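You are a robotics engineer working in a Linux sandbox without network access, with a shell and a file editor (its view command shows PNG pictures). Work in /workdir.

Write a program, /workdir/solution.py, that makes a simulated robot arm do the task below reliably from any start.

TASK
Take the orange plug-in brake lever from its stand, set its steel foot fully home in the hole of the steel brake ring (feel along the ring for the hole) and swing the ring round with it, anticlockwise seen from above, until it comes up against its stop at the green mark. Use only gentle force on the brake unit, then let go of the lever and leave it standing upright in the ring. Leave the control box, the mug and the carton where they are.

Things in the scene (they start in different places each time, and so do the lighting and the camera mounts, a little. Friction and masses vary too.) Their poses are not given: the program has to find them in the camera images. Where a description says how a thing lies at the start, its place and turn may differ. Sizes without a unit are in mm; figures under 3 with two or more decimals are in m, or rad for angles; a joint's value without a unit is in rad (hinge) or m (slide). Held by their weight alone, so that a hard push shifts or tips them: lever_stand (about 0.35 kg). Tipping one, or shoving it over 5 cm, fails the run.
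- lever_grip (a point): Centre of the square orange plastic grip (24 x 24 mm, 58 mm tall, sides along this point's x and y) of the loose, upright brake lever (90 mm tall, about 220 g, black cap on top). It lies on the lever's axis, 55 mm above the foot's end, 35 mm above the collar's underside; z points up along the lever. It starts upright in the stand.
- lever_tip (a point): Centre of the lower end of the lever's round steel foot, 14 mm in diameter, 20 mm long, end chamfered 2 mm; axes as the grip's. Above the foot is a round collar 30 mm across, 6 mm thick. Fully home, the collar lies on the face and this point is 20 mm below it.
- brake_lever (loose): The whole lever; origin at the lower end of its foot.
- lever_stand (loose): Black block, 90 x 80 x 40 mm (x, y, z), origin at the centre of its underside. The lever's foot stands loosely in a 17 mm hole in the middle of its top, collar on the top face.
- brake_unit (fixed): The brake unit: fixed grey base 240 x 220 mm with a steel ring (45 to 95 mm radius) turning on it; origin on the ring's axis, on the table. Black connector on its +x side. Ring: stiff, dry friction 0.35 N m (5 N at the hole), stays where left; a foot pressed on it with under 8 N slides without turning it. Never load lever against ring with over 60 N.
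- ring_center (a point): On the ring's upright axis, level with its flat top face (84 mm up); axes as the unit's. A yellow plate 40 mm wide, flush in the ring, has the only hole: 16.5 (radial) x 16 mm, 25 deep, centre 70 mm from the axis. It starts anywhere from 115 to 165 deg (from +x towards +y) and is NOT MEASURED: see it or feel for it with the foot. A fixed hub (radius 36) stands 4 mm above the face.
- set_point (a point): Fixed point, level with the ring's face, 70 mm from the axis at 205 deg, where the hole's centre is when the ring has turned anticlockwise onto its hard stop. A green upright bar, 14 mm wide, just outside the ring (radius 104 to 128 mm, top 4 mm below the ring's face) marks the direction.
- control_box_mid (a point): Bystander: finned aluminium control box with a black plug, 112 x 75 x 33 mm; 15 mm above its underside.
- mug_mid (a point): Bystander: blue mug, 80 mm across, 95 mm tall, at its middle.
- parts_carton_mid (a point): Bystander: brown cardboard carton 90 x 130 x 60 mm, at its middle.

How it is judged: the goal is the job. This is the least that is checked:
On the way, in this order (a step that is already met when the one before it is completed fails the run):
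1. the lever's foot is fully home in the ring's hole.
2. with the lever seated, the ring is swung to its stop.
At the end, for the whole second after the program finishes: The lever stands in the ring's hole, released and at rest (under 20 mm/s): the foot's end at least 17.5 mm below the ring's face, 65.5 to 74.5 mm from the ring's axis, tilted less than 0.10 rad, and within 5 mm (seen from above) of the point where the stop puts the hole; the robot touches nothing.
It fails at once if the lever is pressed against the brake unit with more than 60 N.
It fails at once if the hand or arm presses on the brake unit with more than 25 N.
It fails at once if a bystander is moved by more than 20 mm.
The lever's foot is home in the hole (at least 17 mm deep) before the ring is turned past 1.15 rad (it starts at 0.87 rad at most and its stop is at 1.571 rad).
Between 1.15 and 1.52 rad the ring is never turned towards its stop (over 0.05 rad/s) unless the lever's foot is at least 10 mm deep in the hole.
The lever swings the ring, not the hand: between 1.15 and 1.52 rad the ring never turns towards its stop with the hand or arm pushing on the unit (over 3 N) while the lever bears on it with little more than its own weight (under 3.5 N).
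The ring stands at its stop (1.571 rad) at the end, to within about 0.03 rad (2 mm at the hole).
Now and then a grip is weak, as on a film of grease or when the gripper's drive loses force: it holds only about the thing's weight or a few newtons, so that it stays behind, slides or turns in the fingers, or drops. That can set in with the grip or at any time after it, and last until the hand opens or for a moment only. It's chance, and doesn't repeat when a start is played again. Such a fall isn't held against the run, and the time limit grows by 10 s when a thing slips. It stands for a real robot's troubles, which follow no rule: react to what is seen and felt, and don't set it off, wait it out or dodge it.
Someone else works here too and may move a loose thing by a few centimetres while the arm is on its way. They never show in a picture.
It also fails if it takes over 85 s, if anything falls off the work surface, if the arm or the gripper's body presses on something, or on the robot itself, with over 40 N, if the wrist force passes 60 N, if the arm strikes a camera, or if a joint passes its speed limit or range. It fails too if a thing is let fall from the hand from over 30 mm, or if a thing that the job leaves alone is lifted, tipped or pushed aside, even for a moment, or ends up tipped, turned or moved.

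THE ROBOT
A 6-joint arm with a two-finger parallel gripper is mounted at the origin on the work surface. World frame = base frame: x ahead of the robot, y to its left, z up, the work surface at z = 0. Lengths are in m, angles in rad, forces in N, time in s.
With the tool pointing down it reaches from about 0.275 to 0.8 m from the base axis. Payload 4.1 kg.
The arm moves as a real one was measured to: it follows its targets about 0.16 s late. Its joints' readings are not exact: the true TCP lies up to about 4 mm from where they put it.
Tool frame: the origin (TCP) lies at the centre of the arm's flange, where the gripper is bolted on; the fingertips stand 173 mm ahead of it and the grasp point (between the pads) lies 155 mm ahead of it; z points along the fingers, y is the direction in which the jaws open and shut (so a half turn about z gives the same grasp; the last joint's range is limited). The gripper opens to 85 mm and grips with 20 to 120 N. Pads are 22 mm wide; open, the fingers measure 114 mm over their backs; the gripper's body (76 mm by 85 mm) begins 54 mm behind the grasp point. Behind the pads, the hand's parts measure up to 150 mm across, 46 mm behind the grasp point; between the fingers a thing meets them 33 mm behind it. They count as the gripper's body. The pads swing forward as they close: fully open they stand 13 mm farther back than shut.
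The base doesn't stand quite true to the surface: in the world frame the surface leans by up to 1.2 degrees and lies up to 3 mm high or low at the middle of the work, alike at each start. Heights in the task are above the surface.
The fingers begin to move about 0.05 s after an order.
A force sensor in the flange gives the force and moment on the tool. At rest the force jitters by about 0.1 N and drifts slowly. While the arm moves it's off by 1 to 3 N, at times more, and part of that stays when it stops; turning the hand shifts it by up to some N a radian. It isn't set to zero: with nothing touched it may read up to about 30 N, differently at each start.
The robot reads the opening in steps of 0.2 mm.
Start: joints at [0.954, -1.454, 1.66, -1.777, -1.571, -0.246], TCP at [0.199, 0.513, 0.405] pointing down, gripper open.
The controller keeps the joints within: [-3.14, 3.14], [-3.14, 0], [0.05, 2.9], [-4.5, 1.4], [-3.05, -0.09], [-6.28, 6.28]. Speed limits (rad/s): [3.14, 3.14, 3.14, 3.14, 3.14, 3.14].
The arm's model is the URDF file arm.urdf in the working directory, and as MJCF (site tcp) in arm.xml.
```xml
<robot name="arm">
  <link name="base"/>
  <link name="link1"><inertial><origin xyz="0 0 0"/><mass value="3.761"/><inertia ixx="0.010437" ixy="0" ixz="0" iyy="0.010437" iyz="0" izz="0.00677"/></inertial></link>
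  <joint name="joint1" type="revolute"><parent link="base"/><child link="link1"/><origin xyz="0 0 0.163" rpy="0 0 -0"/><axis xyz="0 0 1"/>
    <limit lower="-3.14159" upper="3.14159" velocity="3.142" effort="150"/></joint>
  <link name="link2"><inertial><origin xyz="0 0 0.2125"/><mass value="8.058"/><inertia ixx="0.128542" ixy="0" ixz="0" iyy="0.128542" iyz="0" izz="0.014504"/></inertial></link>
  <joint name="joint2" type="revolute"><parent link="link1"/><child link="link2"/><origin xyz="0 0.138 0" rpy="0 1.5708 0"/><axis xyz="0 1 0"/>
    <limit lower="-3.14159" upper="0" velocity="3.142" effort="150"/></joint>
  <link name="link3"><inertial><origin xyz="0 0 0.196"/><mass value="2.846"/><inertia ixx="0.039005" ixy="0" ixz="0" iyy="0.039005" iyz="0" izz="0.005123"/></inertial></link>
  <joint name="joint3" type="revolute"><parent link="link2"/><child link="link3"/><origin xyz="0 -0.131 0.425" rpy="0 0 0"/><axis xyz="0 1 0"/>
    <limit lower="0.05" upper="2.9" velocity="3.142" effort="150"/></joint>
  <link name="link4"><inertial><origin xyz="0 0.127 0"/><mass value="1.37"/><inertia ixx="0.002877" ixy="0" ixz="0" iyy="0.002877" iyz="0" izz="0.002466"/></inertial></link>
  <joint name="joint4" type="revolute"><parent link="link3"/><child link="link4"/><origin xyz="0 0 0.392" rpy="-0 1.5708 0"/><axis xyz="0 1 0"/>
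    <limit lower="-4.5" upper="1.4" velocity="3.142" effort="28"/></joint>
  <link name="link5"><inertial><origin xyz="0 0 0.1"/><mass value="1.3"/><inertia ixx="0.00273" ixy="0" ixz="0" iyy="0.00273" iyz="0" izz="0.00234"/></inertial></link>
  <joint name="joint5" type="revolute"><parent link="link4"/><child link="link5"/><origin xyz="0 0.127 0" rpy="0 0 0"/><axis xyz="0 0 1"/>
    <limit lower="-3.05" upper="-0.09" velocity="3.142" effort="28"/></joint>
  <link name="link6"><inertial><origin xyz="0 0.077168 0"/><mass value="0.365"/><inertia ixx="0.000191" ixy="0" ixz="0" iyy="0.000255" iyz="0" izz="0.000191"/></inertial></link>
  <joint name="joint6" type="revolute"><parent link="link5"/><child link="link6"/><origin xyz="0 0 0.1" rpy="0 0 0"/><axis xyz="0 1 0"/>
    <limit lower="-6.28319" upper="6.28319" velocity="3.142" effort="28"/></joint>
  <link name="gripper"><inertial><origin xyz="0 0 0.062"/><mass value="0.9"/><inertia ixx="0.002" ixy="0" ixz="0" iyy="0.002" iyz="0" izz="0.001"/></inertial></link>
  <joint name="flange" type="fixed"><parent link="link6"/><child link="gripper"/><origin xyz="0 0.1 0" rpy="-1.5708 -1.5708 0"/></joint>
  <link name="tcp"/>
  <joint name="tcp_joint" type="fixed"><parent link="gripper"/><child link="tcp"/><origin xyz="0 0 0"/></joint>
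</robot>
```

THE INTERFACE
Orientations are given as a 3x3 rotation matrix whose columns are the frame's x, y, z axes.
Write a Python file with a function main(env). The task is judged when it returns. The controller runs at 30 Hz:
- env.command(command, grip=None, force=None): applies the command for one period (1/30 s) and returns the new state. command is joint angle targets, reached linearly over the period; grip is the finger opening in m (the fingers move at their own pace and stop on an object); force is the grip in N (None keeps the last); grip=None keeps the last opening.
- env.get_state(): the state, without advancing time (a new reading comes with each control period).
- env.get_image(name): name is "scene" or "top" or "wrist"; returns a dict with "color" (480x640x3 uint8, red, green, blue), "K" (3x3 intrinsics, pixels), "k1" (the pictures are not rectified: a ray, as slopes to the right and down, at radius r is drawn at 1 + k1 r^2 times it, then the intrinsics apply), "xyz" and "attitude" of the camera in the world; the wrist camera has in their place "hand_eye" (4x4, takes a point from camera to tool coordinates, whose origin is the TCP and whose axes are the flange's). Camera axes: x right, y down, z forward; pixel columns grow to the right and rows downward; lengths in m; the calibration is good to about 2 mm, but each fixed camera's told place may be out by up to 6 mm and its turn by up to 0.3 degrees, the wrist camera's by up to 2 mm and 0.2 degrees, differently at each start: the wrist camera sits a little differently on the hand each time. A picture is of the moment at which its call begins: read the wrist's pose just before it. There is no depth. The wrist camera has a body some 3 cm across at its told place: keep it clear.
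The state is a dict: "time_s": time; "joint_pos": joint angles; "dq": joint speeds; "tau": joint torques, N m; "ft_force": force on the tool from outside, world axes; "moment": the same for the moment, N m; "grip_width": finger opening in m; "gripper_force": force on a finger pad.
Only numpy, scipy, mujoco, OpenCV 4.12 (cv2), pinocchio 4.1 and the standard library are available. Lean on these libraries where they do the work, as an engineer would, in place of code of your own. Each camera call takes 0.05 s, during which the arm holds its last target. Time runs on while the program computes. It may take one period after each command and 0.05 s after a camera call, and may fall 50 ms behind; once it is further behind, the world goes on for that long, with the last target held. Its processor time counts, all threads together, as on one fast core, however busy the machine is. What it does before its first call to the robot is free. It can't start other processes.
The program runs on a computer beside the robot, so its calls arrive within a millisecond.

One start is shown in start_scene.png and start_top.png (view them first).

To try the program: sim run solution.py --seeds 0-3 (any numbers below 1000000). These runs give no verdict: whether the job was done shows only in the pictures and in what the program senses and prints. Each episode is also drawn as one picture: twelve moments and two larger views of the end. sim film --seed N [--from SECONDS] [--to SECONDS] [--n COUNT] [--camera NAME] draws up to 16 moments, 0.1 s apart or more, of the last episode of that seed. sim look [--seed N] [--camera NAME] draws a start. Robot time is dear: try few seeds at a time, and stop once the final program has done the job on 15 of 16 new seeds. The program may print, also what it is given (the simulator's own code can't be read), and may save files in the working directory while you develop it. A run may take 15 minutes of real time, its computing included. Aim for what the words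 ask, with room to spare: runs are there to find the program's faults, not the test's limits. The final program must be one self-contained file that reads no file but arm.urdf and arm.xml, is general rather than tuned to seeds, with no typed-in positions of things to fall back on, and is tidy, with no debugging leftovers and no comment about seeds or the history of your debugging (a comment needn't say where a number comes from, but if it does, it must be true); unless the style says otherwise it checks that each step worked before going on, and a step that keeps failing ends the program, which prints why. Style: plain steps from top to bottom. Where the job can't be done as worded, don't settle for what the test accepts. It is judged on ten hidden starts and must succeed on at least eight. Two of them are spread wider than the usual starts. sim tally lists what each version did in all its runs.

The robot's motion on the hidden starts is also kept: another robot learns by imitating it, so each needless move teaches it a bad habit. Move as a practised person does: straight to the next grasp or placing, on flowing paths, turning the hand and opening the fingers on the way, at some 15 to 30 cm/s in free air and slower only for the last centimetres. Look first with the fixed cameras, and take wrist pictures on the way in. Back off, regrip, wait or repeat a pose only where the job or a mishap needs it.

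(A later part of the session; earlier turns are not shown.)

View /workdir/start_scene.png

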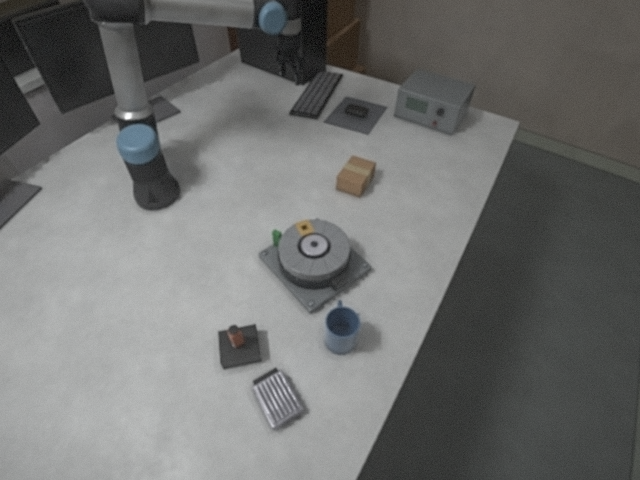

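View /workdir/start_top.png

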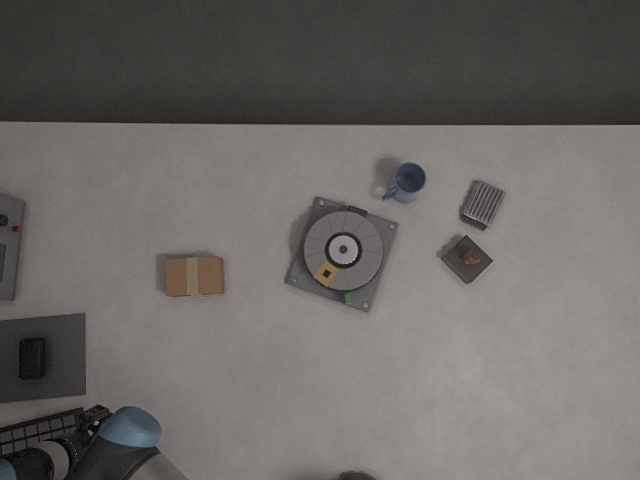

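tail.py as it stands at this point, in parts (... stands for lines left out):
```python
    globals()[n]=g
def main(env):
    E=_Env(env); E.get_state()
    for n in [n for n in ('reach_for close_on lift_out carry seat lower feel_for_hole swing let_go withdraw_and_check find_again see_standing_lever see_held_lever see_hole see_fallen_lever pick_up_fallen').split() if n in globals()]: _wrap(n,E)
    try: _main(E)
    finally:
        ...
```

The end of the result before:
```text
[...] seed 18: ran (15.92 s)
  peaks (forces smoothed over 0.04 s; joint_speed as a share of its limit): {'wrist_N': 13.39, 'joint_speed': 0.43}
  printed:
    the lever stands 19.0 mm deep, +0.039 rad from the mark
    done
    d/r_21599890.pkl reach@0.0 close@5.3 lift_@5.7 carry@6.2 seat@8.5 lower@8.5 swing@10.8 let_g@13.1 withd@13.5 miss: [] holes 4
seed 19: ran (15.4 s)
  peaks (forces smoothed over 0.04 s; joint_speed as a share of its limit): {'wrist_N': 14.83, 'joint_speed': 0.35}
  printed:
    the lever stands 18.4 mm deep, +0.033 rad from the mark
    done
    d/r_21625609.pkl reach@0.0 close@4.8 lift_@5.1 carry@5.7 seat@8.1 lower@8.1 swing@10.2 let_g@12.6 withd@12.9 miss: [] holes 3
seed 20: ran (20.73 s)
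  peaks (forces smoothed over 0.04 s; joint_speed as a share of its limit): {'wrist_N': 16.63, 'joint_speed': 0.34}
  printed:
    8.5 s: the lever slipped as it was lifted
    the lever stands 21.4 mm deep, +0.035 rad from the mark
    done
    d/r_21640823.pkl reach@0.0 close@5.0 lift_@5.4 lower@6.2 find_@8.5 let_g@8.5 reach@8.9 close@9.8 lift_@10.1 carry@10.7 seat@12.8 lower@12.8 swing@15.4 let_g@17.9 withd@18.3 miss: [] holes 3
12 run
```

```bash
cd /workdir; python3 rep.py d/r_21640823.pkl 5 10.5; cat > summ.py <<'E'
import sys,glob; from lib import *; from show import load
np.set_printoptions(precision=1,suppress=True,linewidth=200)
for f in sys.argv[1:]:
    o=load(f); ev=o['ev']; T={}
    for e in ev:
        if e[3] is None: T.setdefault(e[1],[]).append(e[0])
    S=[e for e in ev if e[1]=='see_standing_lever' and e[2] is not None and e[0]<=T['close_on'][0]]
    H=[e[2] for e in ev if e[1]=='see_hole' and e[2] is not None]
    t=np.array([s['time_s'] for q,s in o['log']]); F=np.array([s['ft_force'] for q,s in o['log']])
    if 'swing' not in T: continue
    a,b=T['seat'][-1],T['swing'][-1]; f0=F[(t>a+.3)&(t<a+.6)].mean(0); lat=np.linalg.norm((F-f0)[(t>a+.6)&(t<b-.3),:2],axis=1).max()
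    Hd=np.array([e[2][:3,3] for e in ev if e[1]=='see_held_lever' and e[2] is not None and e[0]>T['close_on'][-1]])*1000
    print(f[-12:-4],'lever',S[-1][2][:3,3]*1000,'moved %.0f'%(1000*np.linalg.norm((S[-1][2]-S[0][2])[:2,3])),'hole',H[-1][:3,3]*1000,'lat %.1f'%lat,'held',Hd[0],Hd.min(0)[2].round(1),Hd.max(0)[2].round(1),'maxdt %.3f'%np.diff(t).max())
E
python3 summ.py d/r_21[2-6]*
```

View /workdir/m.png

```text
5.37 see_held_lever 8 (array([-0. ,  0.6,  6.5]), array([  0. ,  -0.2, 180. ]))
5.37 lift_out None 
5.82 see_held_lever 9 (array([0.2, 0.6, 6.1]), array([  0. ,  -0.1, 180. ]))
5.97 see_held_lever 10 (array([-0.3,  0.6,  8.3]), array([  0. ,  -0.6, 180. ]))
6.22 see_held_lever 11 (array([-0. ,  0.6,  8.5]), array([  0. ,  -1.3, 180. ]))
6.22 lower None 
8.53 find_again None 
8.53 let_go None 
8.90 see_standing_lever 12 (array([ 432.5, -296.7,   73.7]), array([-11.8,   0. ,   0. ]))
8.90 reach_for None 
9.22 see_standing_lever 13 (array([ 432.6, -296.7,   73.8]), array([-11.7,   0. ,   0. ]))
9.53 see_standing_lever 14 (array([ 432.6, -296.6,   73.8]), array([-11.,   0.,   0.]))
9.75 see_standing_lever 15 (array([ 432.5, -296.6,   73.6]), array([-11.4,   0. ,   0. ]))
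9.75 close_on None 
10.13 see_held_lever 16 (array([-0.2,  0.6,  8.4]), array([  0. ,  -0.2, 180. ]))
10.13 lift_out None 
21213679 lever [ 540.7 -269.6   75.4] moved 1 hole [547.4  76.9  89.1] lat 1.6 held [0.1 0.6 6.9] 6.5 7.1 maxdt 0.083
21215344 lever [ 580.  -183.6   77. ] moved 1 hole [499.1 203.3  91.8] lat 2.5 held [-0.7  0.9  8.3] 7.7 9.5 maxdt 0.083
21218770 lever [ 526.4 -354.6   70.2] moved 2 hole [524.6  91.6  88.3] lat 5.4 held [-0.9  1.1  7.6] 6.7 8.3 maxdt 0.083
21219323 lever [ 476.7 -230.4   71.4] moved 2 hole [667.9 167.6  87.7] lat 1.7 held [-0.3  0.3  7.4] 5.1 8.3 maxdt 0.083
21306655 lever [ 510.7 -186.1   76. ] moved 1 hole [492.9 164.7  90.1] lat 2.1 held [-0.3 -0.4  8.6] 8.1 9.5 maxdt 0.083
21336252 lever [ 507.9 -320.3   72.3] moved 4 hole [577.1 282.2  91.3] lat 4.2 held [ 0.5 -0.1  6.5] 5.8 6.5 maxdt 0.083
21443614 lever [ 446.6 -179.9   76.9] moved 1 hole [611.4 128.2  90.4] lat 1.9 held [-0.3 -0.1  8.1] 7.5 8.2 maxdt 0.083
21447479 lever [ 574.2 -341.4   72.9] moved 1 hole [648.6 141.   88.4] lat 2.1 held [-0.3 -1.   8.2] 7.8 8.4 maxdt 0.083
21468945 lever [ 458.5 -213.6   76.1] moved 1 hole [522.2 149.2  89.7] lat 1.3 held [-0.2  0.8  6.6] 6.1 7.4 maxdt 0.083
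21472151 lever [ 478.3 -231.9   71.9] moved 6 hole [621.2 136.6  88. ] lat 4.7 held [0.1 1.3 4.5] 4.3 5.0 maxdt 0.083
21504927 lever [ 493.3 -126.    78. ] moved 1 hole [578.6 155.6  90.2] lat 1.0 held [-0.6  1.   9. ] 8.7 9.5 maxdt 0.083
21508098 lever [ 650.5 -158.2   77.6] moved 1 hole [589.  197.2  90.1] lat 1.1 held [-0.3  0.4  7.9] 7.9 8.2 maxdt 0.083
21539487 lever [ 442.9 -214.1   74.8] moved 2 hole [621.6  60.7  89.5] lat 3.3 held [0.4 0.  6.3] 6.0 6.3 maxdt 0.083
21554518 lever [ 482.  -215.8   76.4] moved 3 hole [478.6 137.7  90.9] lat 2.3 held [-0.4 -1.5  7.6] 7.3 8.0 maxdt 0.083
21567784 lever [ 462.4 -116.    78.5] moved 1 hole [469.4 121.8  90.5] lat 1.8 held [-0.7 -0.3  9.3] 8.7 10.4 maxdt 0.083
21599890 lever [ 599.  -245.4   77. ] moved 1 hole [488.  242.3  92. ] lat 1.3 held [-0.5  0.2  8. ] 7.2 8.3 maxdt 0.083
21625609 lever [ 414.3 -280.7   75.1] moved 4 hole [527.4 224.4  89.6] lat 1.4 held [-0.1 -0.9  6.2] 6.0 6.4 maxdt 0.083
21640823 lever [ 433.6 -295.9   73.8] moved 1 hole [530.7 165.8  90.1] lat 5.4 held [-0.2  0.6  8.4] 7.3 9.1 maxdt 0.083
```

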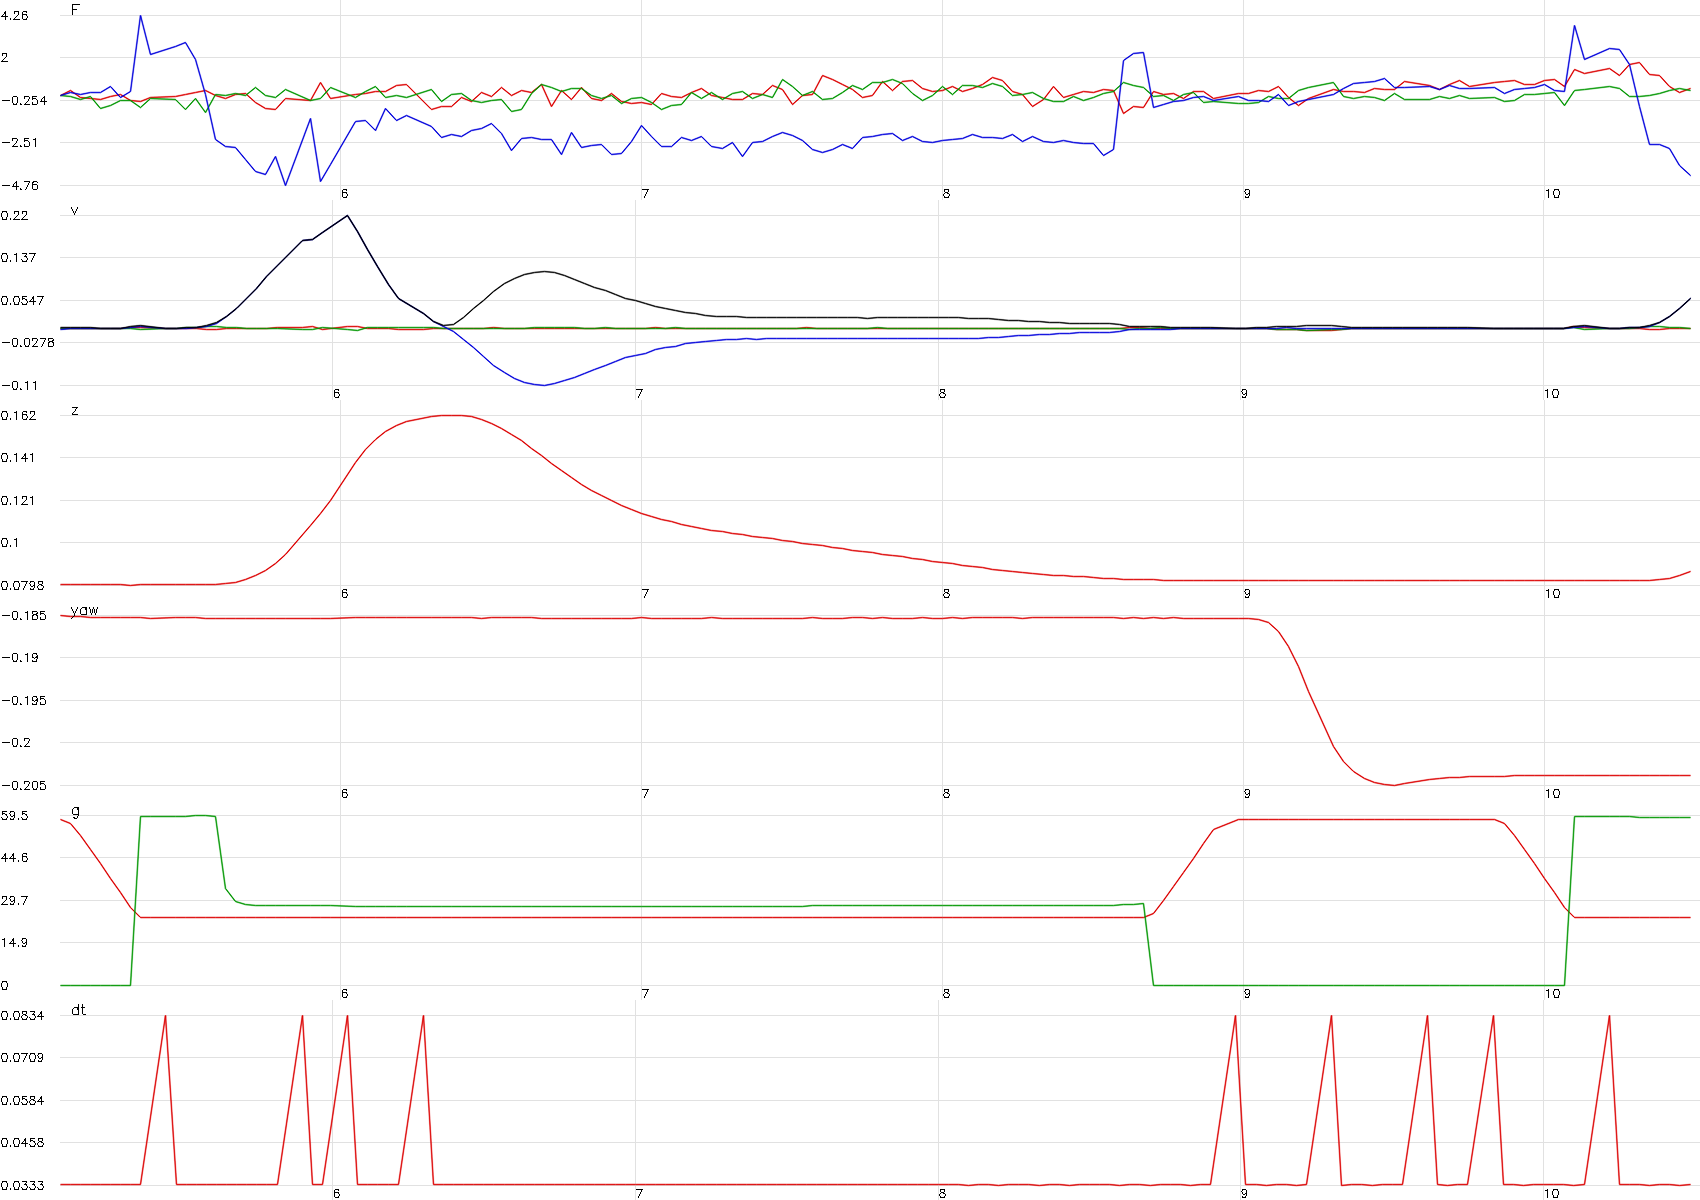

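```bash
cd /workdir; cat > t8.py <<'E'
from t5 import *; from show import load; import sys
ims=[]
for f in sorted(glob.glob('d/r_21[2-6]*')):
    o=load(f); P=o['pics']; w=np.median(P[0]['color'][:320:8,::8].reshape(-1,3),0); L,H,sw,ph=survey(fixed(P[1])); ev=o['ev']
    tc=[e[0] for e in ev if e[1]=='close_on'][0]; S=[e for e in ev if e[1]=='see_standing_lever' and e[2] is not None and e[0]<=tc]
    A=np.zeros((3,3));b=np.zeros(3)
    for e in S:
        v=wrist(P[e[3]],w); p=e[2][:3,3]; r=p-v.camera[:3,3]; n=np.linalg.norm(r); r/=n; W=(np.eye(3)-np.outer(r,r)*.99)/n**4; A+=W;b+=W@p
    t=np.array([s['time_s'] for q,s in o['log']]); F=np.array([s['ft_force'] for q,s in o['log']]); G=np.array([s['gripper_force'] for q,s in o['log']])
    ts=[e[0] for e in ev if e[1]=='swing'][-1]; tl=[e[0] for e in ev if e[1]=='let_go'][-1]; i=np.searchsorted(t,ts)
    held=[e for e in ev if e[1]=='see_held_lever' and e[2] is not None and e[0]<=ts]; h0=[e for e in held if e[0]>[x[0] for x in ev if x[1]=='close_on'][-1]][0][2]
    Hh=[e[2] for e in ev if e[1]=='see_hole' and e[2] is not None][-1]
    print(f[-12:-4],'top-wrist',((L-S[-1][2])[:2,3]*1000).round(0),'z',np.array([e[2][2,3]*1000 for e in S]).round(1),'tri %.1f'%(np.linalg.solve(A,b)[2]*1000),'Fz %.1f'%(F[i-2:i+3,2].max()-F[i-25:i-12,2].mean()),'depth %.1f'%(1000*(Hh[2,3]-apply(wrist(P[held[-1][3]],w).hand@h0,TIP)[2])),'G',G[(t>ts)&(t<tl)].min().round(0))
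    if f[-12:-4] in('21472151','21336252','21218770','21219323','21625609','21640823'):
        e=S[-1]; v=wrist(P[e[3]],w,ph-7); ims.append(draw(v,e[2],[v.blobs(ORANGE,e[2][:3,3],.09)[0][2]]))
sheet(ims,'m2.png',3,1)
E
python3 t8.py
```

View /workdir/m2.png

```text
21213679 top-wrist [5. 2.] z [73.7 74.2 74.4 75.  75.4] tri 76.2 Fz 13.8 depth 20.4 G 59.0
21215344 top-wrist [-6. 16.] z [76.3 78.1 76.4 77.1 77. ] tri 77.9 Fz 13.6 depth 21.7 G 59.0
21218770 top-wrist [-2.  3.] z [68.7 69.7 69.6 70.1 70.2] tri 73.1 Fz 2.7 depth 23.0 G 59.0
21219323 top-wrist [-6.  3.] z [72.3 70.8 69.8 70.5 71.2 71.4] tri 73.5 Fz 9.6 depth 22.8 G 108.0
21306655 top-wrist [-1. -1.] z [75.8 74.  74.2 75.7 76. ] tri 76.6 Fz 12.1 depth 21.7 G 59.0
21336252 top-wrist [-0. -4.] z [74.4 73.4 70.4 71.8 72.3] tri 76.3 Fz 12.1 depth 22.3 G 59.0
21443614 top-wrist [ 0. 21.] z [75.6 76.3 77.3 76.9 76.9 76.9] tri 77.4 Fz 9.0 depth 21.0 G 58.0
21447479 top-wrist [-1.  0.] z [72.3 72.2 72.4 72.6 72.9] tri 73.9 Fz 3.8 depth 21.0 G 59.0
21468945 top-wrist [ 6. 20.] z [74.7 75.2 76.1 74.8 74.6 75.5 76.1] tri 77.4 Fz 9.2 depth 20.3 G 59.0
21472151 top-wrist [-5. -2.] z [85.2 72.  68.7 70.9 71.9] tri 79.0 Fz 9.2 depth 22.5 G 59.0
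21504927 top-wrist [ 1. 19.] z [76.8 78.3 78.  77.6 78. ] tri 78.4 Fz 11.0 depth 20.8 G 59.0
21508098 top-wrist [-3.  8.] z [76.8 77.9 76.7 77.4 77.6] tri 78.1 Fz 8.7 depth 19.7 G 59.0
21539487 top-wrist [-4. -5.] z [75.9 73.1 73.7 75.1 74.8] tri 76.4 Fz 12.5 depth 22.0 G 59.0
21554518 top-wrist [-1. 18.] z [84.9 77.6 75.5 75.6 76.4] tri 79.1 Fz 13.5 depth 21.4 G 59.0
21567784 top-wrist [-12.  20.] z [77.5 78.3 77.4 78.7 78.  78.5] tri 78.8 Fz 15.5 depth 21.1 G 59.0
21599890 top-wrist [1. 7.] z [79.8 79.6 78.2 76.7 76.5 77.3 77. ] tri 78.0 Fz 11.1 depth 20.2 G 59.0
21625609 top-wrist [ 7. 26.] z [74.3 75.  73.7 72.9 74.  75.1] tri 77.5 Fz 9.1 depth 20.0 G 59.0
21640823 top-wrist [ 2. 14.] z [71.8 70.7 71.8 71.8 73.3 73.8] tri 75.1 Fz 8.3 depth 21.8 G 59.0
```

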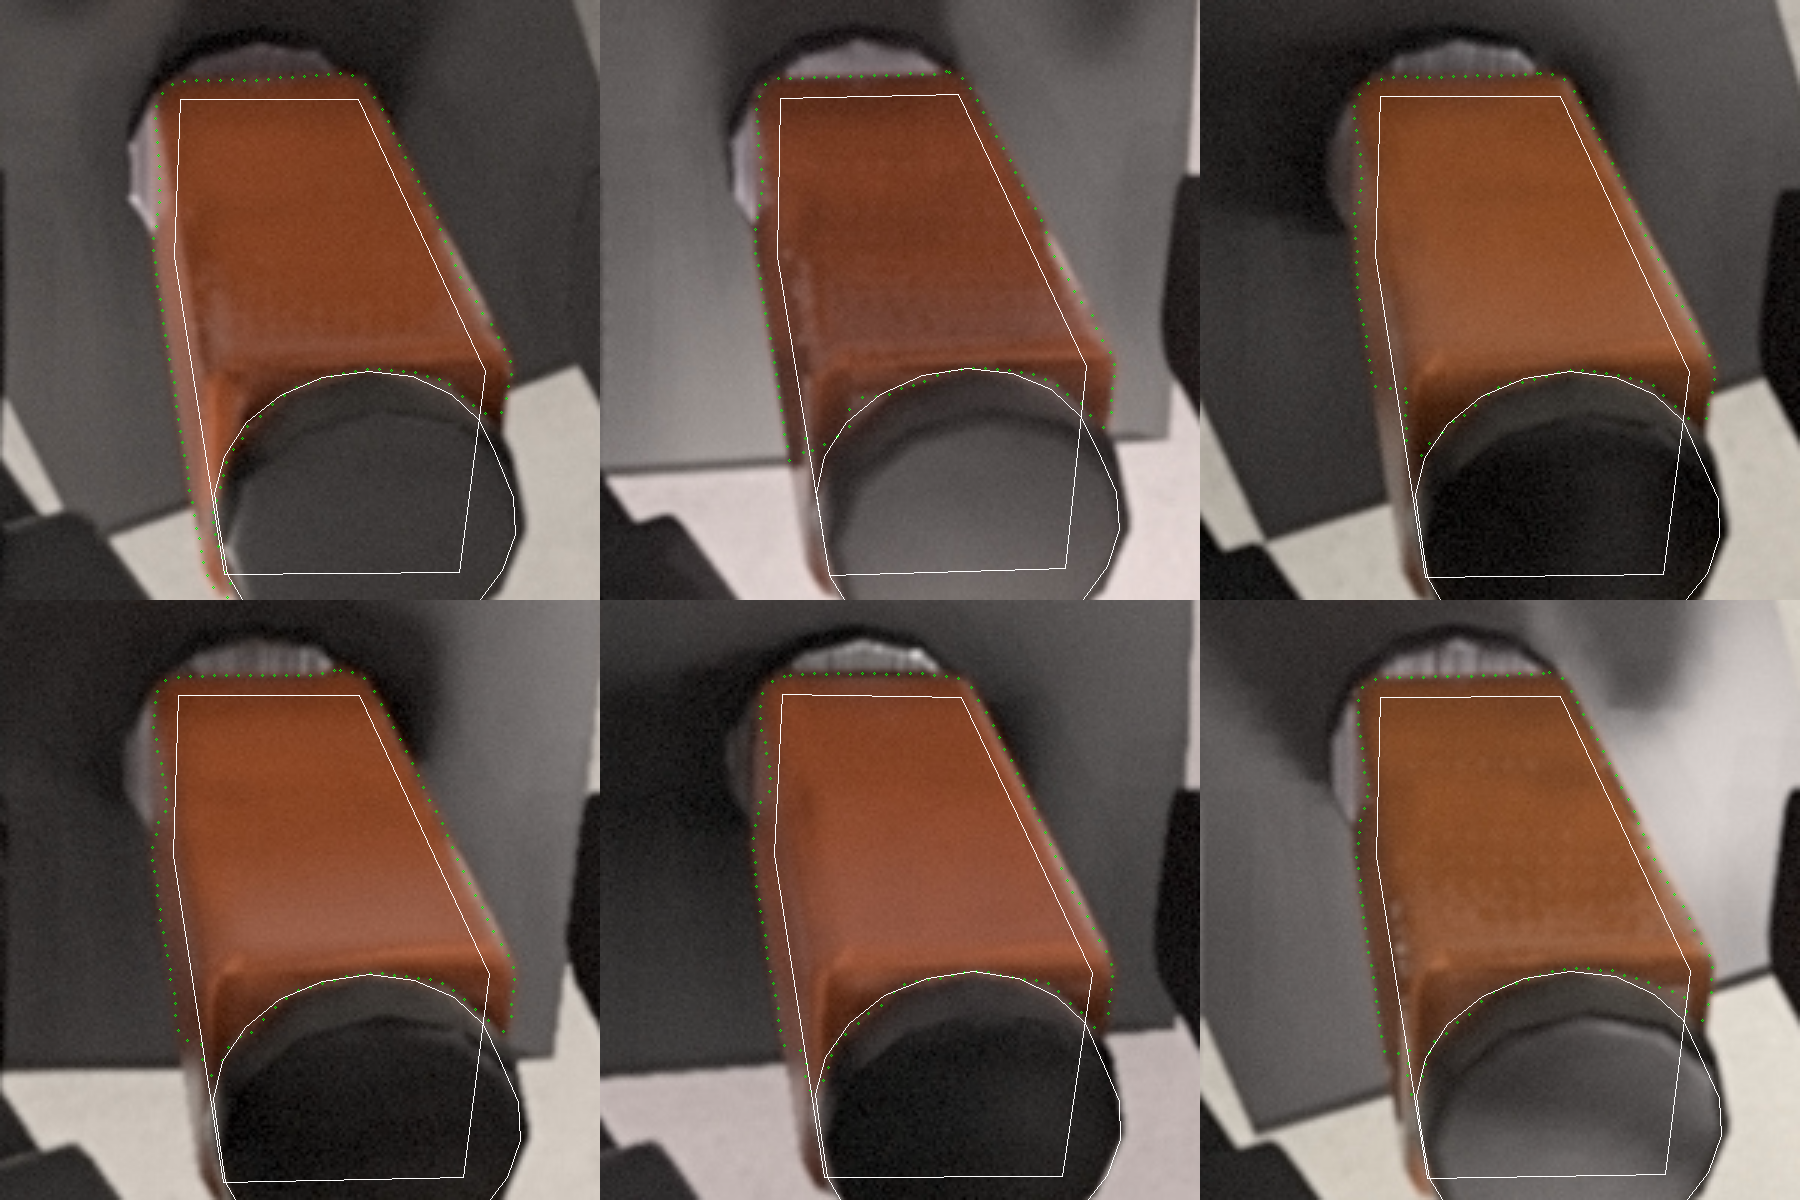

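```bash
cd /workdir; python3 - <<'E'
from ed import *
s=open('part1.py').read()
s=sub(s,"GRIP_FORCE, FIRM_FORCE = 60, 110","GRIP_FORCE, HARD_GRIP_FORCE = 60, 110")
s=sub(s,"SLIP = 3.5 ","LYING_TILT = 0.61       # a fallen lever is taken with the hand leaning this much over its cap\nSLIP = 3.5 ")
s=sub(s,"CARRY_CLEARANCE = 0.038\n","RING_RADIUS = 0.095\nCARRY_CLEARANCE = 0.038\n")
s=between(s,"# Shapes: corners","HOLE_AND_INNER",'''CAP = cylinder(0.0115, 0.029, 0.0345)
COLLAR = cylinder(0.015, -0.035, -0.029)
FOOT = cylinder(0.007, -0.055, -0.035)

# Shapes to fit: corners, radius of the rounding round them, and the parts on their ends.
GRIP = (box((-0.010, 0.010), (-0.010, 0.010), (-0.027, 0.027)), 0.002, (CAP, COLLAR))
PLATE = (box((-0.025, 0.025), (-0.020, 0.020), (0,)), 0, ())
MARK = (box((-0.012, 0.012), (-0.007, 0.007), (0,)), 0, ())
''')
s=sub(s,"""        corners, rounding, cover = shape
""","""        corners, rounding, ends = shape
        camera_z = apply(np.linalg.inv(guess), self.camera[:3, 3])[2]
        in_front = [end for end in ends if camera_z / end[:, 2].mean() > 1]
""")
s=sub(s,"""            if cover is not None:
                cover_gaps, cover_J = self._gaps(cover, pose, outline)
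                covered = -cover_gaps > gaps
                gaps[covered], J[covered] = -cover_gaps[covered], -cover_J[covered]
""","""            for end in in_front:
                end_gaps, end_J = self._gaps(end, pose, outline)
                hidden = -end_gaps > gaps
                gaps[hidden], J[hidden] = -end_gaps[hidden], -end_J[hidden]
""")
s=between(s,"def survey","    def triangle",'''def patches(view, colour, height, least, most):
    """(place, outline, hue) of the patches within reach whose area at a height is in a range, in mm2."""
    found = []
    for area, centre, outline, hue in view.blobs(colour):
        place = view.at_height(centre, height)
        if least < area / view.scale(place) ** 2 * 1e6 < most and 0.25 < np.hypot(*place[:2]) < 0.85:
            found.append((place, outline, hue))
    return found


def lever_patch(view, height):
    """The largest patch that could be the lever's grip, which is redder than the carton, or None."""
    return next((p for p in patches(view, ORANGE, height, 80, 3500) if p[2] < 23.5), None)


def survey(view):
    """From above: the lever's pose, the hole's (x outwards), the swing to the stop, the plate's hue."""
    grip = lever_patch(view, GRIP_IN_STAND)
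    marks = patches(view, GREEN, FACE_HEIGHT - 0.004, 100, 2500)
    pairs = [(plate, mark) for plate in patches(view, YELLOW, FACE_HEIGHT, 900, 2800) for mark in marks
             if plate[2] > 33 and 0.05 < np.linalg.norm(plate[0] - mark[0]) < 0.16]
    if grip is None or not pairs:
        return None

''')
s=sub(s,"""    point, outline, _ = levers[0]
    lever = fit_upright(view, outline, frame(point), 0)[0]
""","""    lever = fit_upright(view, grip[1], frame(grip[0]), 0)[0]
""")
s=sub(s,'''def fingers(view):''','''def see_fallen_lever(view, guess):
    """The pose of the lying lever close to the guess, or None."""
    for _, _, outline, _ in view.blobs(ORANGE, guess[:3, 3], 0.06):
        pose, agreement = view.fit(GRIP, outline, guess, (0.004, 0.004, 0.004, 0.03, 0.03, 0.1))
        if agreement > 0.55:
            return pose
    return None


def make_out_lever(view):
    """The pose of the lever, standing or lying at any height, from a near view, or None."""
    def foot_contrast(pose):
        """How strongly something shows against its background where the foot should be."""
        sideways = np.cross(pose[:3, 2], pose[:3, 3] - view.camera[:3, 3])
        sideways /= np.linalg.norm(sideways)
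        axis = apply(pose, np.outer(np.linspace(-0.052, -0.039, 12), UP))
        points = axis + np.linspace(-0.01, 0.01, 15)[:, None, None] * sideways
        u, v = view.pixels(points.reshape(-1, 3)).T
        grey = map_coordinates(view.rgb[..., 1], [v, u], float, order=1, mode="nearest")
        return np.abs(np.diff(np.median(grey.reshape(15, 12), axis=1))).sum()

    patch = lever_patch(view, FACE_HEIGHT / 2)
    if patch is None:
        return None
    outline, fits = patch[1], []
    for height in (0.02, GRIP_IN_STAND, FACE_HEIGHT + 0.03):
        points = np.array([view.at_height(p, height) for p in outline])
        middle = points.mean(0)
        along = heading(np.linalg.svd(points - middle, full_matrices=False)[2][0])
        lying = frame(middle, along * UP) @ frame(turn=(0, np.pi / 2, 0))
        fits.append(view.fit(GRIP, outline, lying, (0.02, 0.01, 0.01, 0.2, 0.05, 0.1)))
        if height >= GRIP_IN_STAND:
            fits.append(fit_upright(view, outline, frame(middle), 0.01))
    pose, agreement = max(fits, key=lambda fit: fit[1])
    if agreement < 0.5:
        return None
    return max(pose, pose @ frame(turn=(np.pi, 0, 0)), key=foot_contrast) if is_lying(pose) else pose


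def is_lying(lever):
    return lever[2, 2] < 0.8


def cross_bearings(sightings):
    """The point that best fits (camera, point) sightings, each far surer across its ray than along it."""
    A, b = np.zeros((3, 3)), np.zeros(3)
    for camera, point in sightings:
        ray = point - camera
        weight = (np.eye(3) - 0.995 * np.outer(ray, ray) / (ray @ ray)) / (ray @ ray)
        A, b = A + weight, b + weight @ point
    return np.linalg.solve(A, b)


def fingers(view):''')
s=sub(s,'''def see_standing_lever(view, guess, radius=0.09):''','''def see_standing_lever(view, guess):''')
s=sub(s,"guess[:3, 3], radius):","guess[:3, 3], 0.09):")
s=between(s,"    spread = (0.001, 0.003","    guess = view.hand @ held",'''    if just_gripped:
        spread, slips = (0.0003, 0.003, 0.0003, 0, 0.01, 0), [frame()]
    else:
        spread = (0.002, 0, 0.008, 0, 0.1, 0)
        slips = [frame(-slide * UP, (0, turn, 0)) for slide, turn in
                 ((0, 0), (0.012, 0), (0.026, 0), (0.04, 0), (0, 0.25), (0, -0.25))]
''')
open('part1.py','w').write(s)

s=open('part2.py').read()
s=sub(s,"self.opening, self.grip_force = None, GRIP_FORCE","self.opening, self.grip_force, self.gripping = None, GRIP_FORCE, False")
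s=sub(s,"""        self.readings.append(""","""        if self.gripping and not self.grips_firmly():
            self.grip_force = HARD_GRIP_FORCE
        self.readings.append(""")
s=between(s,"    def run(self","    # Senses",'''    def run(self, until, guarded=False):
        """Carry on until a time. If guarded, stop at a collision; returns whether the way was free."""
        while self.clock < until:
            self.step()
            if guarded and np.linalg.norm(self.force()) > BUMP:
                self.halt(relax=True)
                return False
        return True

    def rise(self, height):
        """Go straight up to a height, unless already above it; returns as the hand slows down."""
        if self.goal()[2] < height:
            self.run(self.move(height * VERTICAL, VERTICAL) - 0.25)

''')
s=sub(s,"""        return self.state["gripper_force"] > GRIP_FORCE / 3 and abs(self.state["grip_width"] - 0.024) < 0.003""",
"""        return self.state["gripper_force"] > 0.7 * self.grip_force and abs(self.state["grip_width"] - 0.024) < 0.003""")
s=sub(s,'''    def depth(self, lever):''','''    def lever_home(self):
        """The pose of the lever standing home in the hole."""
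        return frame(self.hole - TIP - FOOT_LENGTH * UP, self.angle * UP)

    def depth(self, lever):''')
s=sub(s,"return abs(radius - HOLE_RADIUS) < 0.008 and abs(self.depth(lever) - FOOT_LENGTH) < 0.009",
"return (not is_lying(lever) and abs(radius - HOLE_RADIUS) < 0.008\n                and abs(self.depth(lever) - FOOT_LENGTH) < 0.009)")
s=s[:s.index("# ---------------------------------------------------------------- steps")]+'''# ---------------------------------------------------------------- steps

def look_round(arm):
    """Find the lever and the ring with the top camera."""
    for _ in range(3):
        scene = survey(arm.fixed_view("top"))
        if scene:
            lever, hole, swing_angle, plate_hue = scene
            arm.parting_hue = plate_hue - 7
            return lever, Ring(hole, swing_angle)
    raise Failure("the top camera does not show the lever, the yellow plate and the green mark")


def grasp_pose(lever, yaw, tilt):
    """The hand's pose for taking the lever, turned as near to a yaw as its faces allow."""
    point = apply(lever, HOLD_ABOVE * UP)
    if not is_lying(lever):
        return np.array([*point, nearest(heading(lever[:3, 0]), yaw, np.pi / 2), 0])
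    pose = np.array([*point, nearest(heading(-lever[:3, 2]), yaw), tilt])
    pose[:3] -= (0.008 + 0.008 * tilt) * hand_frame(pose)[:3, 2]        # the fingertips clear what it lies on
    return pose


def reach_for(arm, lever, yaw, tilt=0.0):
    """Bring the open hand round the lever, following it with the wrist camera; returns its pose."""
    def off_by(tolerance):
        off = grasp - arm.goal()
        return np.linalg.norm(off[:2]) > tolerance or np.abs(off[3:]).max() > 15 * tolerance

    see, speed = (see_fallen_lever, 0.05) if is_lying(lever) else (see_standing_lever, 0.14)
    grasp = grasp_pose(lever, yaw, tilt)
    arm.opening = OPEN - 0.01 * is_lying(lever)
    if off_by(0.012):
        arm.rise(grasp[2] + HOVER)
    over = arm.move(grasp, ACROSS)          # the times at which the hand is over the lever, and down
    down = None
    if arm.goal()[2] > grasp[2] + HOVER:
        arm.move(grasp + HOVER * VERTICAL, VERTICAL, until=over + 0.3)
    sightings, last_seen, deadline = [], -np.inf, over + 8

    while down is None or arm.clock < down + LAG:
        if not arm.run(min(arm.clock + 0.2, down + LAG - DT if down else np.inf), guarded=down is not None):
            arm.rise(grasp[2] + HOVER)
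            raise Mishap("the hand bumped into something")
        if arm.clock > deadline or (down is None and arm.clock > max(over, last_seen) + 1):
            raise Mishap("the lever is not to be seen where it was")
        if arm.clock < over and not arm.wrist_view().sees(lever[:3, 3], 0.03):
            continue
        view = arm.look()
        seen = see(view, lever)
        if seen is not None:
            if arm.clock < over + 0.1 or np.linalg.norm((seen - lever)[:2, 3]) > 0.005:
                sightings = []              # taken at speed, or the lever has been moved
            sightings.append((view.camera[:3, 3], seen[:3, 3].copy()))
            lever, last_seen = seen, arm.clock
            lever[:3, 3] = cross_bearings(sightings)
            grasp = grasp_pose(lever, grasp[3], tilt)
            if off_by(0.007):
                if down:
                    arm.halt()
                    arm.rise(grasp[2] + HOVER)
                over, down = arm.move(grasp, ACROSS, until=over), None
            elif down is None:
                arm.move(grasp, ACROSS, until=over)
            elif down - arm.clock > 0.25:
                arm.move(grasp, until=down)
            elif off_by(0.0035):
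                down = arm.move(grasp)
        if down is None and over - arm.clock < 0.4 and arm.clock - last_seen < 0.5:
            if not arm.tool_bias.any():
                arm.learn_force_bias()
            arm.tare()
            down = arm.move(grasp, VERTICAL, speed=speed, until=over + 0.2)
    return lever


def close_on(arm, lever):
    """Shut the fingers on the lever; returns its pose in the hand."""
    arm.tare()
    arm.opening = SHUT
    deadline = arm.clock + 0.7
    while not arm.grips_firmly():
        if arm.clock > deadline:
            raise Mishap("the grip is not firm")
        arm.step()
    arm.gripping = True
    view = arm.look()
    held = np.linalg.inv(view.hand) @ lever
    lean = np.arctan2(held[0, 2], -held[2, 2])
    squared_by_pads = frame(held[:3, 3], (0, -lean, 0)) @ frame(turn=(np.pi, 0, 0))
    held = see_held_lever(view, squared_by_pads, just_gripped=True)
    return squared_by_pads if held is None else held


def follow_held(arm, view, held):
    """The lever's pose in the hand, and whether it has slipped from where it was."""
    if not arm.holds_something():
        arm.halt()
        raise Mishap("the lever is no longer in the hand")
    seen = see_held_lever(view, held)
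    if seen is None:
        return held, False
    before, now = (view.project(apply(view.hand @ pose, GRIP[0])) for pose in (held, seen))
    slipped = np.abs(now - before).max() > SLIP
    return (seen if slipped else held), slipped


def upright_at(held, tip, yaw):
    """The hand's pose that stands the held lever upright with its tip at a point."""
    pose = np.array([0, 0, 0, yaw, np.arctan2(held[0, 2], -held[2, 2])])
    pose[:3] = tip - apply(hand_frame(pose) @ held, TIP)
    return pose


def lift_out(arm, held, ring):
    """Draw the lever up out of its stand; if the grip is weak, set it back."""
    rest = apply(arm.hand() @ held, TIP)
    start = arm.clock
    arm.move(arm.goal() + (ring.hole[2] + CARRY_CLEARANCE - rest[2]) * VERTICAL, VERTICAL)
    for moment in (0.36, 0.5):
        while arm.clock < start + moment and arm.grips_firmly():
            if not arm.run(arm.clock + DT / 2, guarded=True):
                raise Mishap("the lever sticks in its stand")
        if not arm.grips_firmly() or follow_held(arm, arm.look(), held)[1]:
            arm.halt()
            arm.run(arm.clock + LAG)
            held, _ = follow_held(arm, arm.look(), held)
            arm.move(upright_at(held, rest, arm.goal()[3]), ACROSS)
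            arm.tare()
            lower(arm, held, rest[2] + FOOT_LENGTH, until=FOOT_LENGTH)
            raise Mishap("the grip was weak as the lever was lifted")


def look_at_hole(arm, held, ring):
    """One picture for both the held lever and the hole; returns the lever's pose in the hand."""
    view = arm.look()
    held, slipped = follow_held(arm, view, held)
    if slipped:
        print(f"{arm.state['time_s']:.1f} s: the lever has shifted in the fingers")
    hole = see_hole(view, ring.hole_frame(), held)
    if hole is not None:
        ring.correct(hole)
    return held


def carry(arm, held, ring, yaw):
    """Take the lever over the hole, watching both; returns the lever's pose in the hand."""
    def over_hole():
        return upright_at(held, ring.hole + CARRY_CLEARANCE * UP, yaw)

    over = arm.move(over_hole(), ACROSS)
    arm.tare()
    deadline = over + 6
    while arm.clock < over + (-0.2 if ring.seen_near else 0.4):
        free = arm.run(arm.clock + np.clip(over - 0.2 - arm.clock, 0.1, 0.25), guarded=True)
        held = look_at_hole(arm, held, ring)
        if arm.clock > deadline:
            raise Failure("the way to the hole is blocked")
        if not free:
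            arm.rise(max(over_hole()[2], arm.goal()[2] + 0.01))
            arm.tare()
        if over_hole()[2] > arm.goal()[2] + 0.006:
            arm.move(over_hole(), VERTICAL)
        far = np.linalg.norm((over_hole() - arm.goal()) * ACROSS) > 0.02
        end = arm.move(over_hole(), ACROSS, until=over)
        over = end if far else over
    return held


def deadband(force, width):
    return force - np.clip(force, -width, width)


def lower(arm, held, face, until, speed=0.0):
    """Lower the foot to a depth below a face, giving way sideways. Returns the speed left, 0 at a touch."""
    near = False
    while arm.holds_something():
        depth = face - apply(hand_frame(arm.target()) @ held, TIP)[2]
        if not near and depth > -0.006:
            near = True
            if speed:
                arm.tare()
        force = arm.force()
        if force[2] > (4.5 if near else 8):
            break
        if depth > until:
            return speed
        speed = min(speed + 0.02, np.interp(depth, (-0.035, -0.004, 0.014, 0.018), (0.12, 0.02, 0.02, 0.008)))
        arm.base[2] -= speed * DT
        arm.base[:2] += near * GIVE * DT * deadband(force[:2], 1.5)
        arm.step()
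    arm.halt(relax=True)
    return 0.0


def feel_for_hole(arm, ring, slide):
    """Press the foot on lightly and let it find its way, if asked by sliding it to and fro along the ring.

    Returns whether it sank in.
    """
    outward, onward = radial(ring.angle), radial(ring.angle + np.pi / 2)
    stations = [along * onward + out * outward for along, out in SEARCH_PATH] if slide else []
    offset, heights = np.zeros(3), [arm.hand()[2, 3]]
    deadline = arm.clock + 14
    while arm.clock < deadline and arm.holds_something():
        force = arm.force()
        sinking = len(heights) < 15 or heights[-10] - heights[-1] > 0.00015
        if sinking or np.linalg.norm(force[:2]) > 4:
            arm.base[:2] += GIVE * DT * deadband(force[:2], 1.0)
        if not sinking:
            if not stations:
                break
            way = stations[0] - offset
            stride = way * min(1, 0.007 * DT / np.linalg.norm(way))
            offset += stride
            arm.base[:3] += stride
            if np.allclose(offset, stations[0]):
                stations.pop(0)
        arm.base[2] += GIVE * DT * (force[2] - 6)
        arm.step()
        heights.append(arm.hand()[2, 3])
        if heights[0] - heights[-1] > 0.003:
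            return True
    return False


def seat(arm, held, ring):
    """Set the foot home in the hole; returns the lever's pose in the hand."""
    past_home, yaw = FOOT_LENGTH + 0.004, arm.goal()[3]
    for _ in range(3):
        arm.tare()
        speed = lower(arm, held, ring.hole[2], until=-0.027)
        held = look_at_hole(arm, held, ring)
        arm.move(upright_at(held, ring.hole, yaw), ACROSS)
        for _ in range(3):
            speed = lower(arm, held, ring.hole[2], past_home, speed) * 0
            view = arm.look()
            held, slipped = follow_held(arm, view, held)
            depth = ring.depth(view.hand @ held)
            if depth < FOOT_LENGTH - 0.002:
                print(f"{arm.state['time_s']:.1f} s: the foot stops {1000 * depth:.0f} mm deep: feeling for the way in")
                if feel_for_hole(arm, ring, slide=depth < 0.006):
                    continue
                if ring.depth(arm.hand() @ held) < FOOT_LENGTH - 0.004:
                    break
            if slipped or not arm.grips_firmly():
                raise Mishap("the lever is home, but the grip on it is weak")
            return held
        arm.rise(upright_at(held, ring.hole + CARRY_CLEARANCE * UP, yaw)[2])
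        held = carry(arm, held, ring, yaw)
    raise Failure("the foot would not go into the hole")


def swing(arm, held, ring):
    """Push the ring round until the stop is felt, turning the hand with it."""
    centre = apply(hand_frame(arm.target()) @ held, TIP) - HOLE_RADIUS * radial(ring.angle)
    angle, rate, radius, sunk = ring.angle, 0.0, HOLE_RADIUS, 0.0
    yaw_offset = arm.target()[3] - angle
    drag, next_look = [5.0], arm.clock + 0.5
    try:
        while True:
            force = arm.force()
            resistance = -force @ radial(angle + np.pi / 2)
            if angle > ring.stop - 0.04 and resistance > np.clip(np.median(drag) + 5, 10, 15):
                return
            if np.linalg.norm(force) > 22:
                raise Mishap("the ring jams short of the mark")
            if angle > ring.stop + 0.18:
                raise Mishap("no stop was felt at the mark")
            if not arm.grips_firmly():
                raise Mishap("the grip gave way during the swing")
            if rate > 0.2:
                drag.append(resistance)
            looking = arm.clock > next_look and angle < ring.stop - 0.15
            period = DT + CAMERA_TIME * looking
            rate = min(rate + 2 * period, 0.8, np.sqrt(0.11 ** 2 + 2.4 * max(ring.stop - 0.005 - angle, 0)))
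            angle += rate * period
            radius += GIVE * period * deadband(force @ radial(angle), 2.0)
            sunk = np.clip(sunk + GIVE * period * (3 - force[2]), -0.004, 0.003)     # the collar stays on the face
            arm.base[:4] = upright_at(held, centre + radius * radial(angle) - sunk * UP, angle + yaw_offset)[:4]
            if not looking:
                arm.step()
            elif follow_held(arm, arm.look(), held)[1]:
                raise Mishap("the lever slipped during the swing")
            else:
                next_look = arm.clock + 0.5
    finally:
        arm.halt(relax=True)
        ring.turn_to(apply(arm.hand() @ held, TIP))


def let_go(arm):
    arm.run(arm.clock + 0.1)
    arm.opening, arm.grip_force, arm.gripping = OPEN, GRIP_FORCE, False
    deadline = arm.clock + 0.8
    while arm.state["grip_width"] < OPEN - 0.012:
        if arm.clock > deadline:
            raise Failure("the fingers do not open")
        arm.step()


def withdraw_and_check(arm, ring):
    """Raise the open hand, and see on the way that the lever stays home in the ring at the mark."""
    end = arm.move(arm.goal() + 0.09 * VERTICAL, VERTICAL, speed=0.2)
    lever = None
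    for moment in (end - 0.5, end - 0.25, end, end + LAG):
        arm.run(moment)
        if lever is None:
            lever = see_standing_lever(arm.look(), ring.lever_home())
    if lever is None or not ring.holds(lever):
        raise Mishap("the lever is not seen standing home in the ring")
    ring.turn_to(apply(lever, TIP))
    if ring.angle < ring.stop - 0.05:
        raise Mishap("the ring is short of the mark")
    print(f"done: the lever stands {1000 * ring.depth(lever):.0f} mm deep, {ring.angle - ring.stop:+.2f} rad from the mark")


# ---------------------------------------------------------------- after a mishap

def find_again(arm, lever, ring):
    """Find the lever: standing where it was or in the ring, or else wherever it has got to."""
    view = arm.look()
    for guess in (ring.lever_home(), lever):
        seen = None if is_lying(guess) else see_standing_lever(view, guess)
        if seen is not None and (guess is lever or ring.holds(seen)):
            return seen

    arm.rise(LOOK_HEIGHT)
    arm.run(arm.move(arm.goal() * (1, 1, 1, 1, 0), ACROSS) + 0.4)
    for camera in ("wrist", "scene", "top"):
        patch = lever_patch(arm.look() if camera == "wrist" else arm.fixed_view(camera), FACE_HEIGHT / 2)
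        if patch is not None:
            arm.run(arm.move(np.array([*patch[0][:2], LOOK_HEIGHT, arm.goal()[3], 0])) + 2 * LAG)
            seen = make_out_lever(arm.look())
            if seen is not None:
                return seen
    raise Failure("the lever cannot be found")


def take_fallen(arm, lever, ring, tilt):
    """Pick the lying lever up clear of the ring; returns its pose in the hand."""
    held = close_on(arm, reach_for(arm, lever, arm.goal()[3], tilt))
    arm.rise(ring.hole[2] + CARRY_CLEARANCE + np.linalg.norm(apply(held, TIP)))
    return follow_held(arm, arm.look(), held)[0]


def stand_in_ring(arm, lever, ring):
    """Take the fallen lever with a leaning hand, turn it upright and leave it home in the hole."""
    behind = apply(lever, np.outer((0.05, 0.09), UP))
    if lever[2, 3] < FACE_HEIGHT and np.linalg.norm((behind - ring.centre())[:, :2], axis=1).min() < RING_RADIUS + 0.045:
        lever = lay_on_ring(arm, lever, ring)
    held = take_fallen(arm, lever, ring, LYING_TILT)
    seat(arm, carry(arm, held, ring, heading(ring.hole) - np.pi / 2), ring)
    let_go(arm)
    return ring.lever_home()


def lay_on_ring(arm, lever, ring):
    """Where the ring leaves no room for a leaning hand, first move the lever onto its face."""
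    held = take_fallen(arm, lever, ring, 0.0)
    angle = ring.stop + 0.6
    pose = np.array([0, 0, 0, angle - 3 * np.pi / 2, 0])
    pose[:3] = ring.centre() + HOLE_RADIUS * radial(angle) + 0.025 * UP - (hand_frame(pose) @ held)[:3, 3]
    arm.run(arm.move(pose, ACROSS) - 0.2)
    arm.run(arm.move(pose, VERTICAL, speed=0.1) + LAG)
    arm.tare()
    end = arm.move(pose - 0.02 * VERTICAL, VERTICAL, speed=0.012)
    while arm.clock < end and arm.force()[2] < 3:
        arm.step()
    arm.halt(relax=True)
    held, _ = follow_held(arm, arm.look(), held)
    let_go(arm)
    return arm.hand() @ held


# ---------------------------------------------------------------- the job

def do_job(arm):
    lever, ring = look_round(arm)
    for _ in range(ATTEMPTS):
        try:
            if is_lying(lever):
                lever = stand_in_ring(arm, lever, ring)
            in_ring = ring.holds(lever)
            lever = reach_for(arm, lever, ring.angle - np.pi if in_ring else heading(lever[:3, 3]))
            held = close_on(arm, lever)
            if in_ring:
                ring.turn_to(apply(lever, TIP))
            else:
                lift_out(arm, held, ring)
                held = carry(arm, held, ring, ring.angle - np.pi)       # the pads face along the swing
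                held = seat(arm, held, ring)
            swing(arm, held, ring)
            let_go(arm)
            withdraw_and_check(arm, ring)
            return
        except Mishap as mishap:
            print(f"{arm.state['time_s']:.1f} s: {mishap}")
            let_go(arm)
            lever = find_again(arm, lever, ring)
    raise Failure("too many mishaps")


def main(env):
    try:
        do_job(Arm(env))
    except Failure as failure:
        print(f"giving up: {failure}")
'''
s=sub(s,"        self.stop = self.angle + swing\n","        self.stop = self.angle + swing\n        self.seen_near = False\n")
s=sub(s,"self.angle + turn, self.stop + turn\n","self.angle + turn, self.stop + turn\n        self.seen_near = True\n")
s=sub(s,"            speed = lower(arm, held, ring.hole[2], past_home, speed) * 0\n","            lower(arm, held, ring.hole[2], past_home, speed)\n            speed = 0.0\n")
open('part2.py','w').write(s)
s=open('part1.py').read()
s=sub(s,"GIVE = 0.0003 ","GIVE = 0.0004 ")
s=sub(s,"CARRY_CLEARANCE = 0.038\n","""CARRY_CLEARANCE = 0.038
LOOK_HEIGHT = 0.2
SEARCH_PATH = ((0.005, 0), (-0.005, 0), (-0.005, 0.003), (0.005, 0.003), (0.005, -0.003), (-0.005, -0.003),
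               (-0.011, 0), (0.011, 0))        # along the ring and outwards, from where the foot came down

ATTEMPTS = 6
""")
open('part1.py','w').write(s)
s=open('tail.py').read().replace("pick_up_fallen","take_fallen lay_on_ring")
open('tail.py','w').write(s)
E
cat > inj_drop.py <<'E'

_cmd=_Env.command; _done=[0]
def _c(s,q,grip=None,force=None):
    t=[e[0] for e in _ev if e[1]=='carry']
    if t and DELAY<s.st['time_s']-t[0]<DELAY+.25: grip=.03
    return _cmd(s,q,grip,force)
_Env.command=_c
E
sh build.sh; for d in 0.6; do (cat dev.py; echo DELAY=$d; cat inj_drop.py) > dev_drop.py; sim run dev_drop.py --seeds 21-23; done
```

```text
seed 21: ran (38.75 s, 0.05 s of it while the program computed)
  peaks (forces smoothed over 0.04 s; joint_speed as a share of its limit): {'wrist_N': 48.29, 'joint_speed': 0.58}
  printed:
    6.1 s: the lever has shifted in the fingers
    6.5 s: the lever is no longer in the hand
    12.2 s: the hand bumped into something
    17.7 s: the hand bumped into something
    23.2 s: the hand bumped into something
    28.8 s: the hand bumped into something
    34.2 s: the hand bumped into something
    giving up: too many mishaps
    d/r_22045678.pkl reach@0.0 close@4.4 lift_@4.8 carry@5.4 let_g@6.5 find_@7.0 take_@9.5 reach@9.5 let_g@12.2 find_@12.3 take_@15.3 reach@15.3 let_g@17.7 find_@17.8 take_@20.8 reach@20.8 let_g@23.2 find_@23.3 take_@26.3 reach@26.3 let_g@28.8 find_@28.9 take_@31.9 reach@31.9 let_g@34.2 find_@34.4 miss: [('stan', 7.0), ('stan', 7.0), ('stan', 12.3), ('stan', 17.8), ('stan', 23.4), ('stan', 29.0), ('stan', 34.4)] holes 0
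seed 22: stopped at 28.54 s: the force at the wrist passed 60 N (28.54 s)
  peaks (forces smoothed over 0.04 s; joint_speed as a share of its limit): {'wrist_N': 61.72, 'joint_speed': 0.62}
  printed:
    6.3 s: the lever is no longer in the hand
    12.3 s: the hand bumped into something
    17.8 s: the hand bumped into something
    23.3 s: the hand bumped into something
    d/r_22015437.pkl reach@0.0 close@4.2 lift_@4.6 carry@5.2 let_g@6.3 find_@6.8 take_@9.2 reach@9.2 let_g@12.3 find_@12.4 take_@15.3 reach@15.3 let_g@17.8 find_@17.9 take_@20.9 reach@20.9 let_g@23.3 find_@23.4 take_@26.4 reach@26.4 miss: [('stan', 6.8), ('stan', 6.8), ('stan', 12.4), ('stan', 17.9), ('stan', 23.4)] holes 0
seed 23: ran (35.09 s, 0.06 s of it while the program computed)
  peaks (forces smoothed over 0.04 s; joint_speed as a share of its limit): {'wrist_N': 13.21, 'joint_speed': 0.49}
  printed:
    6.5 s: the lever is no longer in the hand
    done: the lever stands 27 mm deep, -0.03 rad from the mark
    d/r_22041689.pkl reach@0.0 close@4.5 lift_@4.9 carry@5.5 let_g@6.5 find_@7.1 lay_o@9.2 take_@9.2 reach@9.2 close@12.4 let_g@17.1 take_@17.4 reach@17.4 close@20.9 carry@21.9 seat@23.5 lower@23.5 lower@23.8 let_g@26.0 reach@26.4 close@29.8 swing@30.2 let_g@32.2 withd@32.6 miss: [('stan', 4.5), ('stan', 7.1), ('stan', 7.1), ('fall', 20.9), ('held', 23.3), ('held', 23.5), ('stan', 27.1), ('stan', 27.4), ('stan', 27.6), ('stan', 33.1), ('stan', 33.4)] holes 4
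seed 21 drawn, picture: /workdir/pics/film_31_21.png
seed 22 drawn, picture: /workdir/pics/film_31_22.png
seed 23 drawn, picture: /workdir/pics/film_31_23.png
3 run
```

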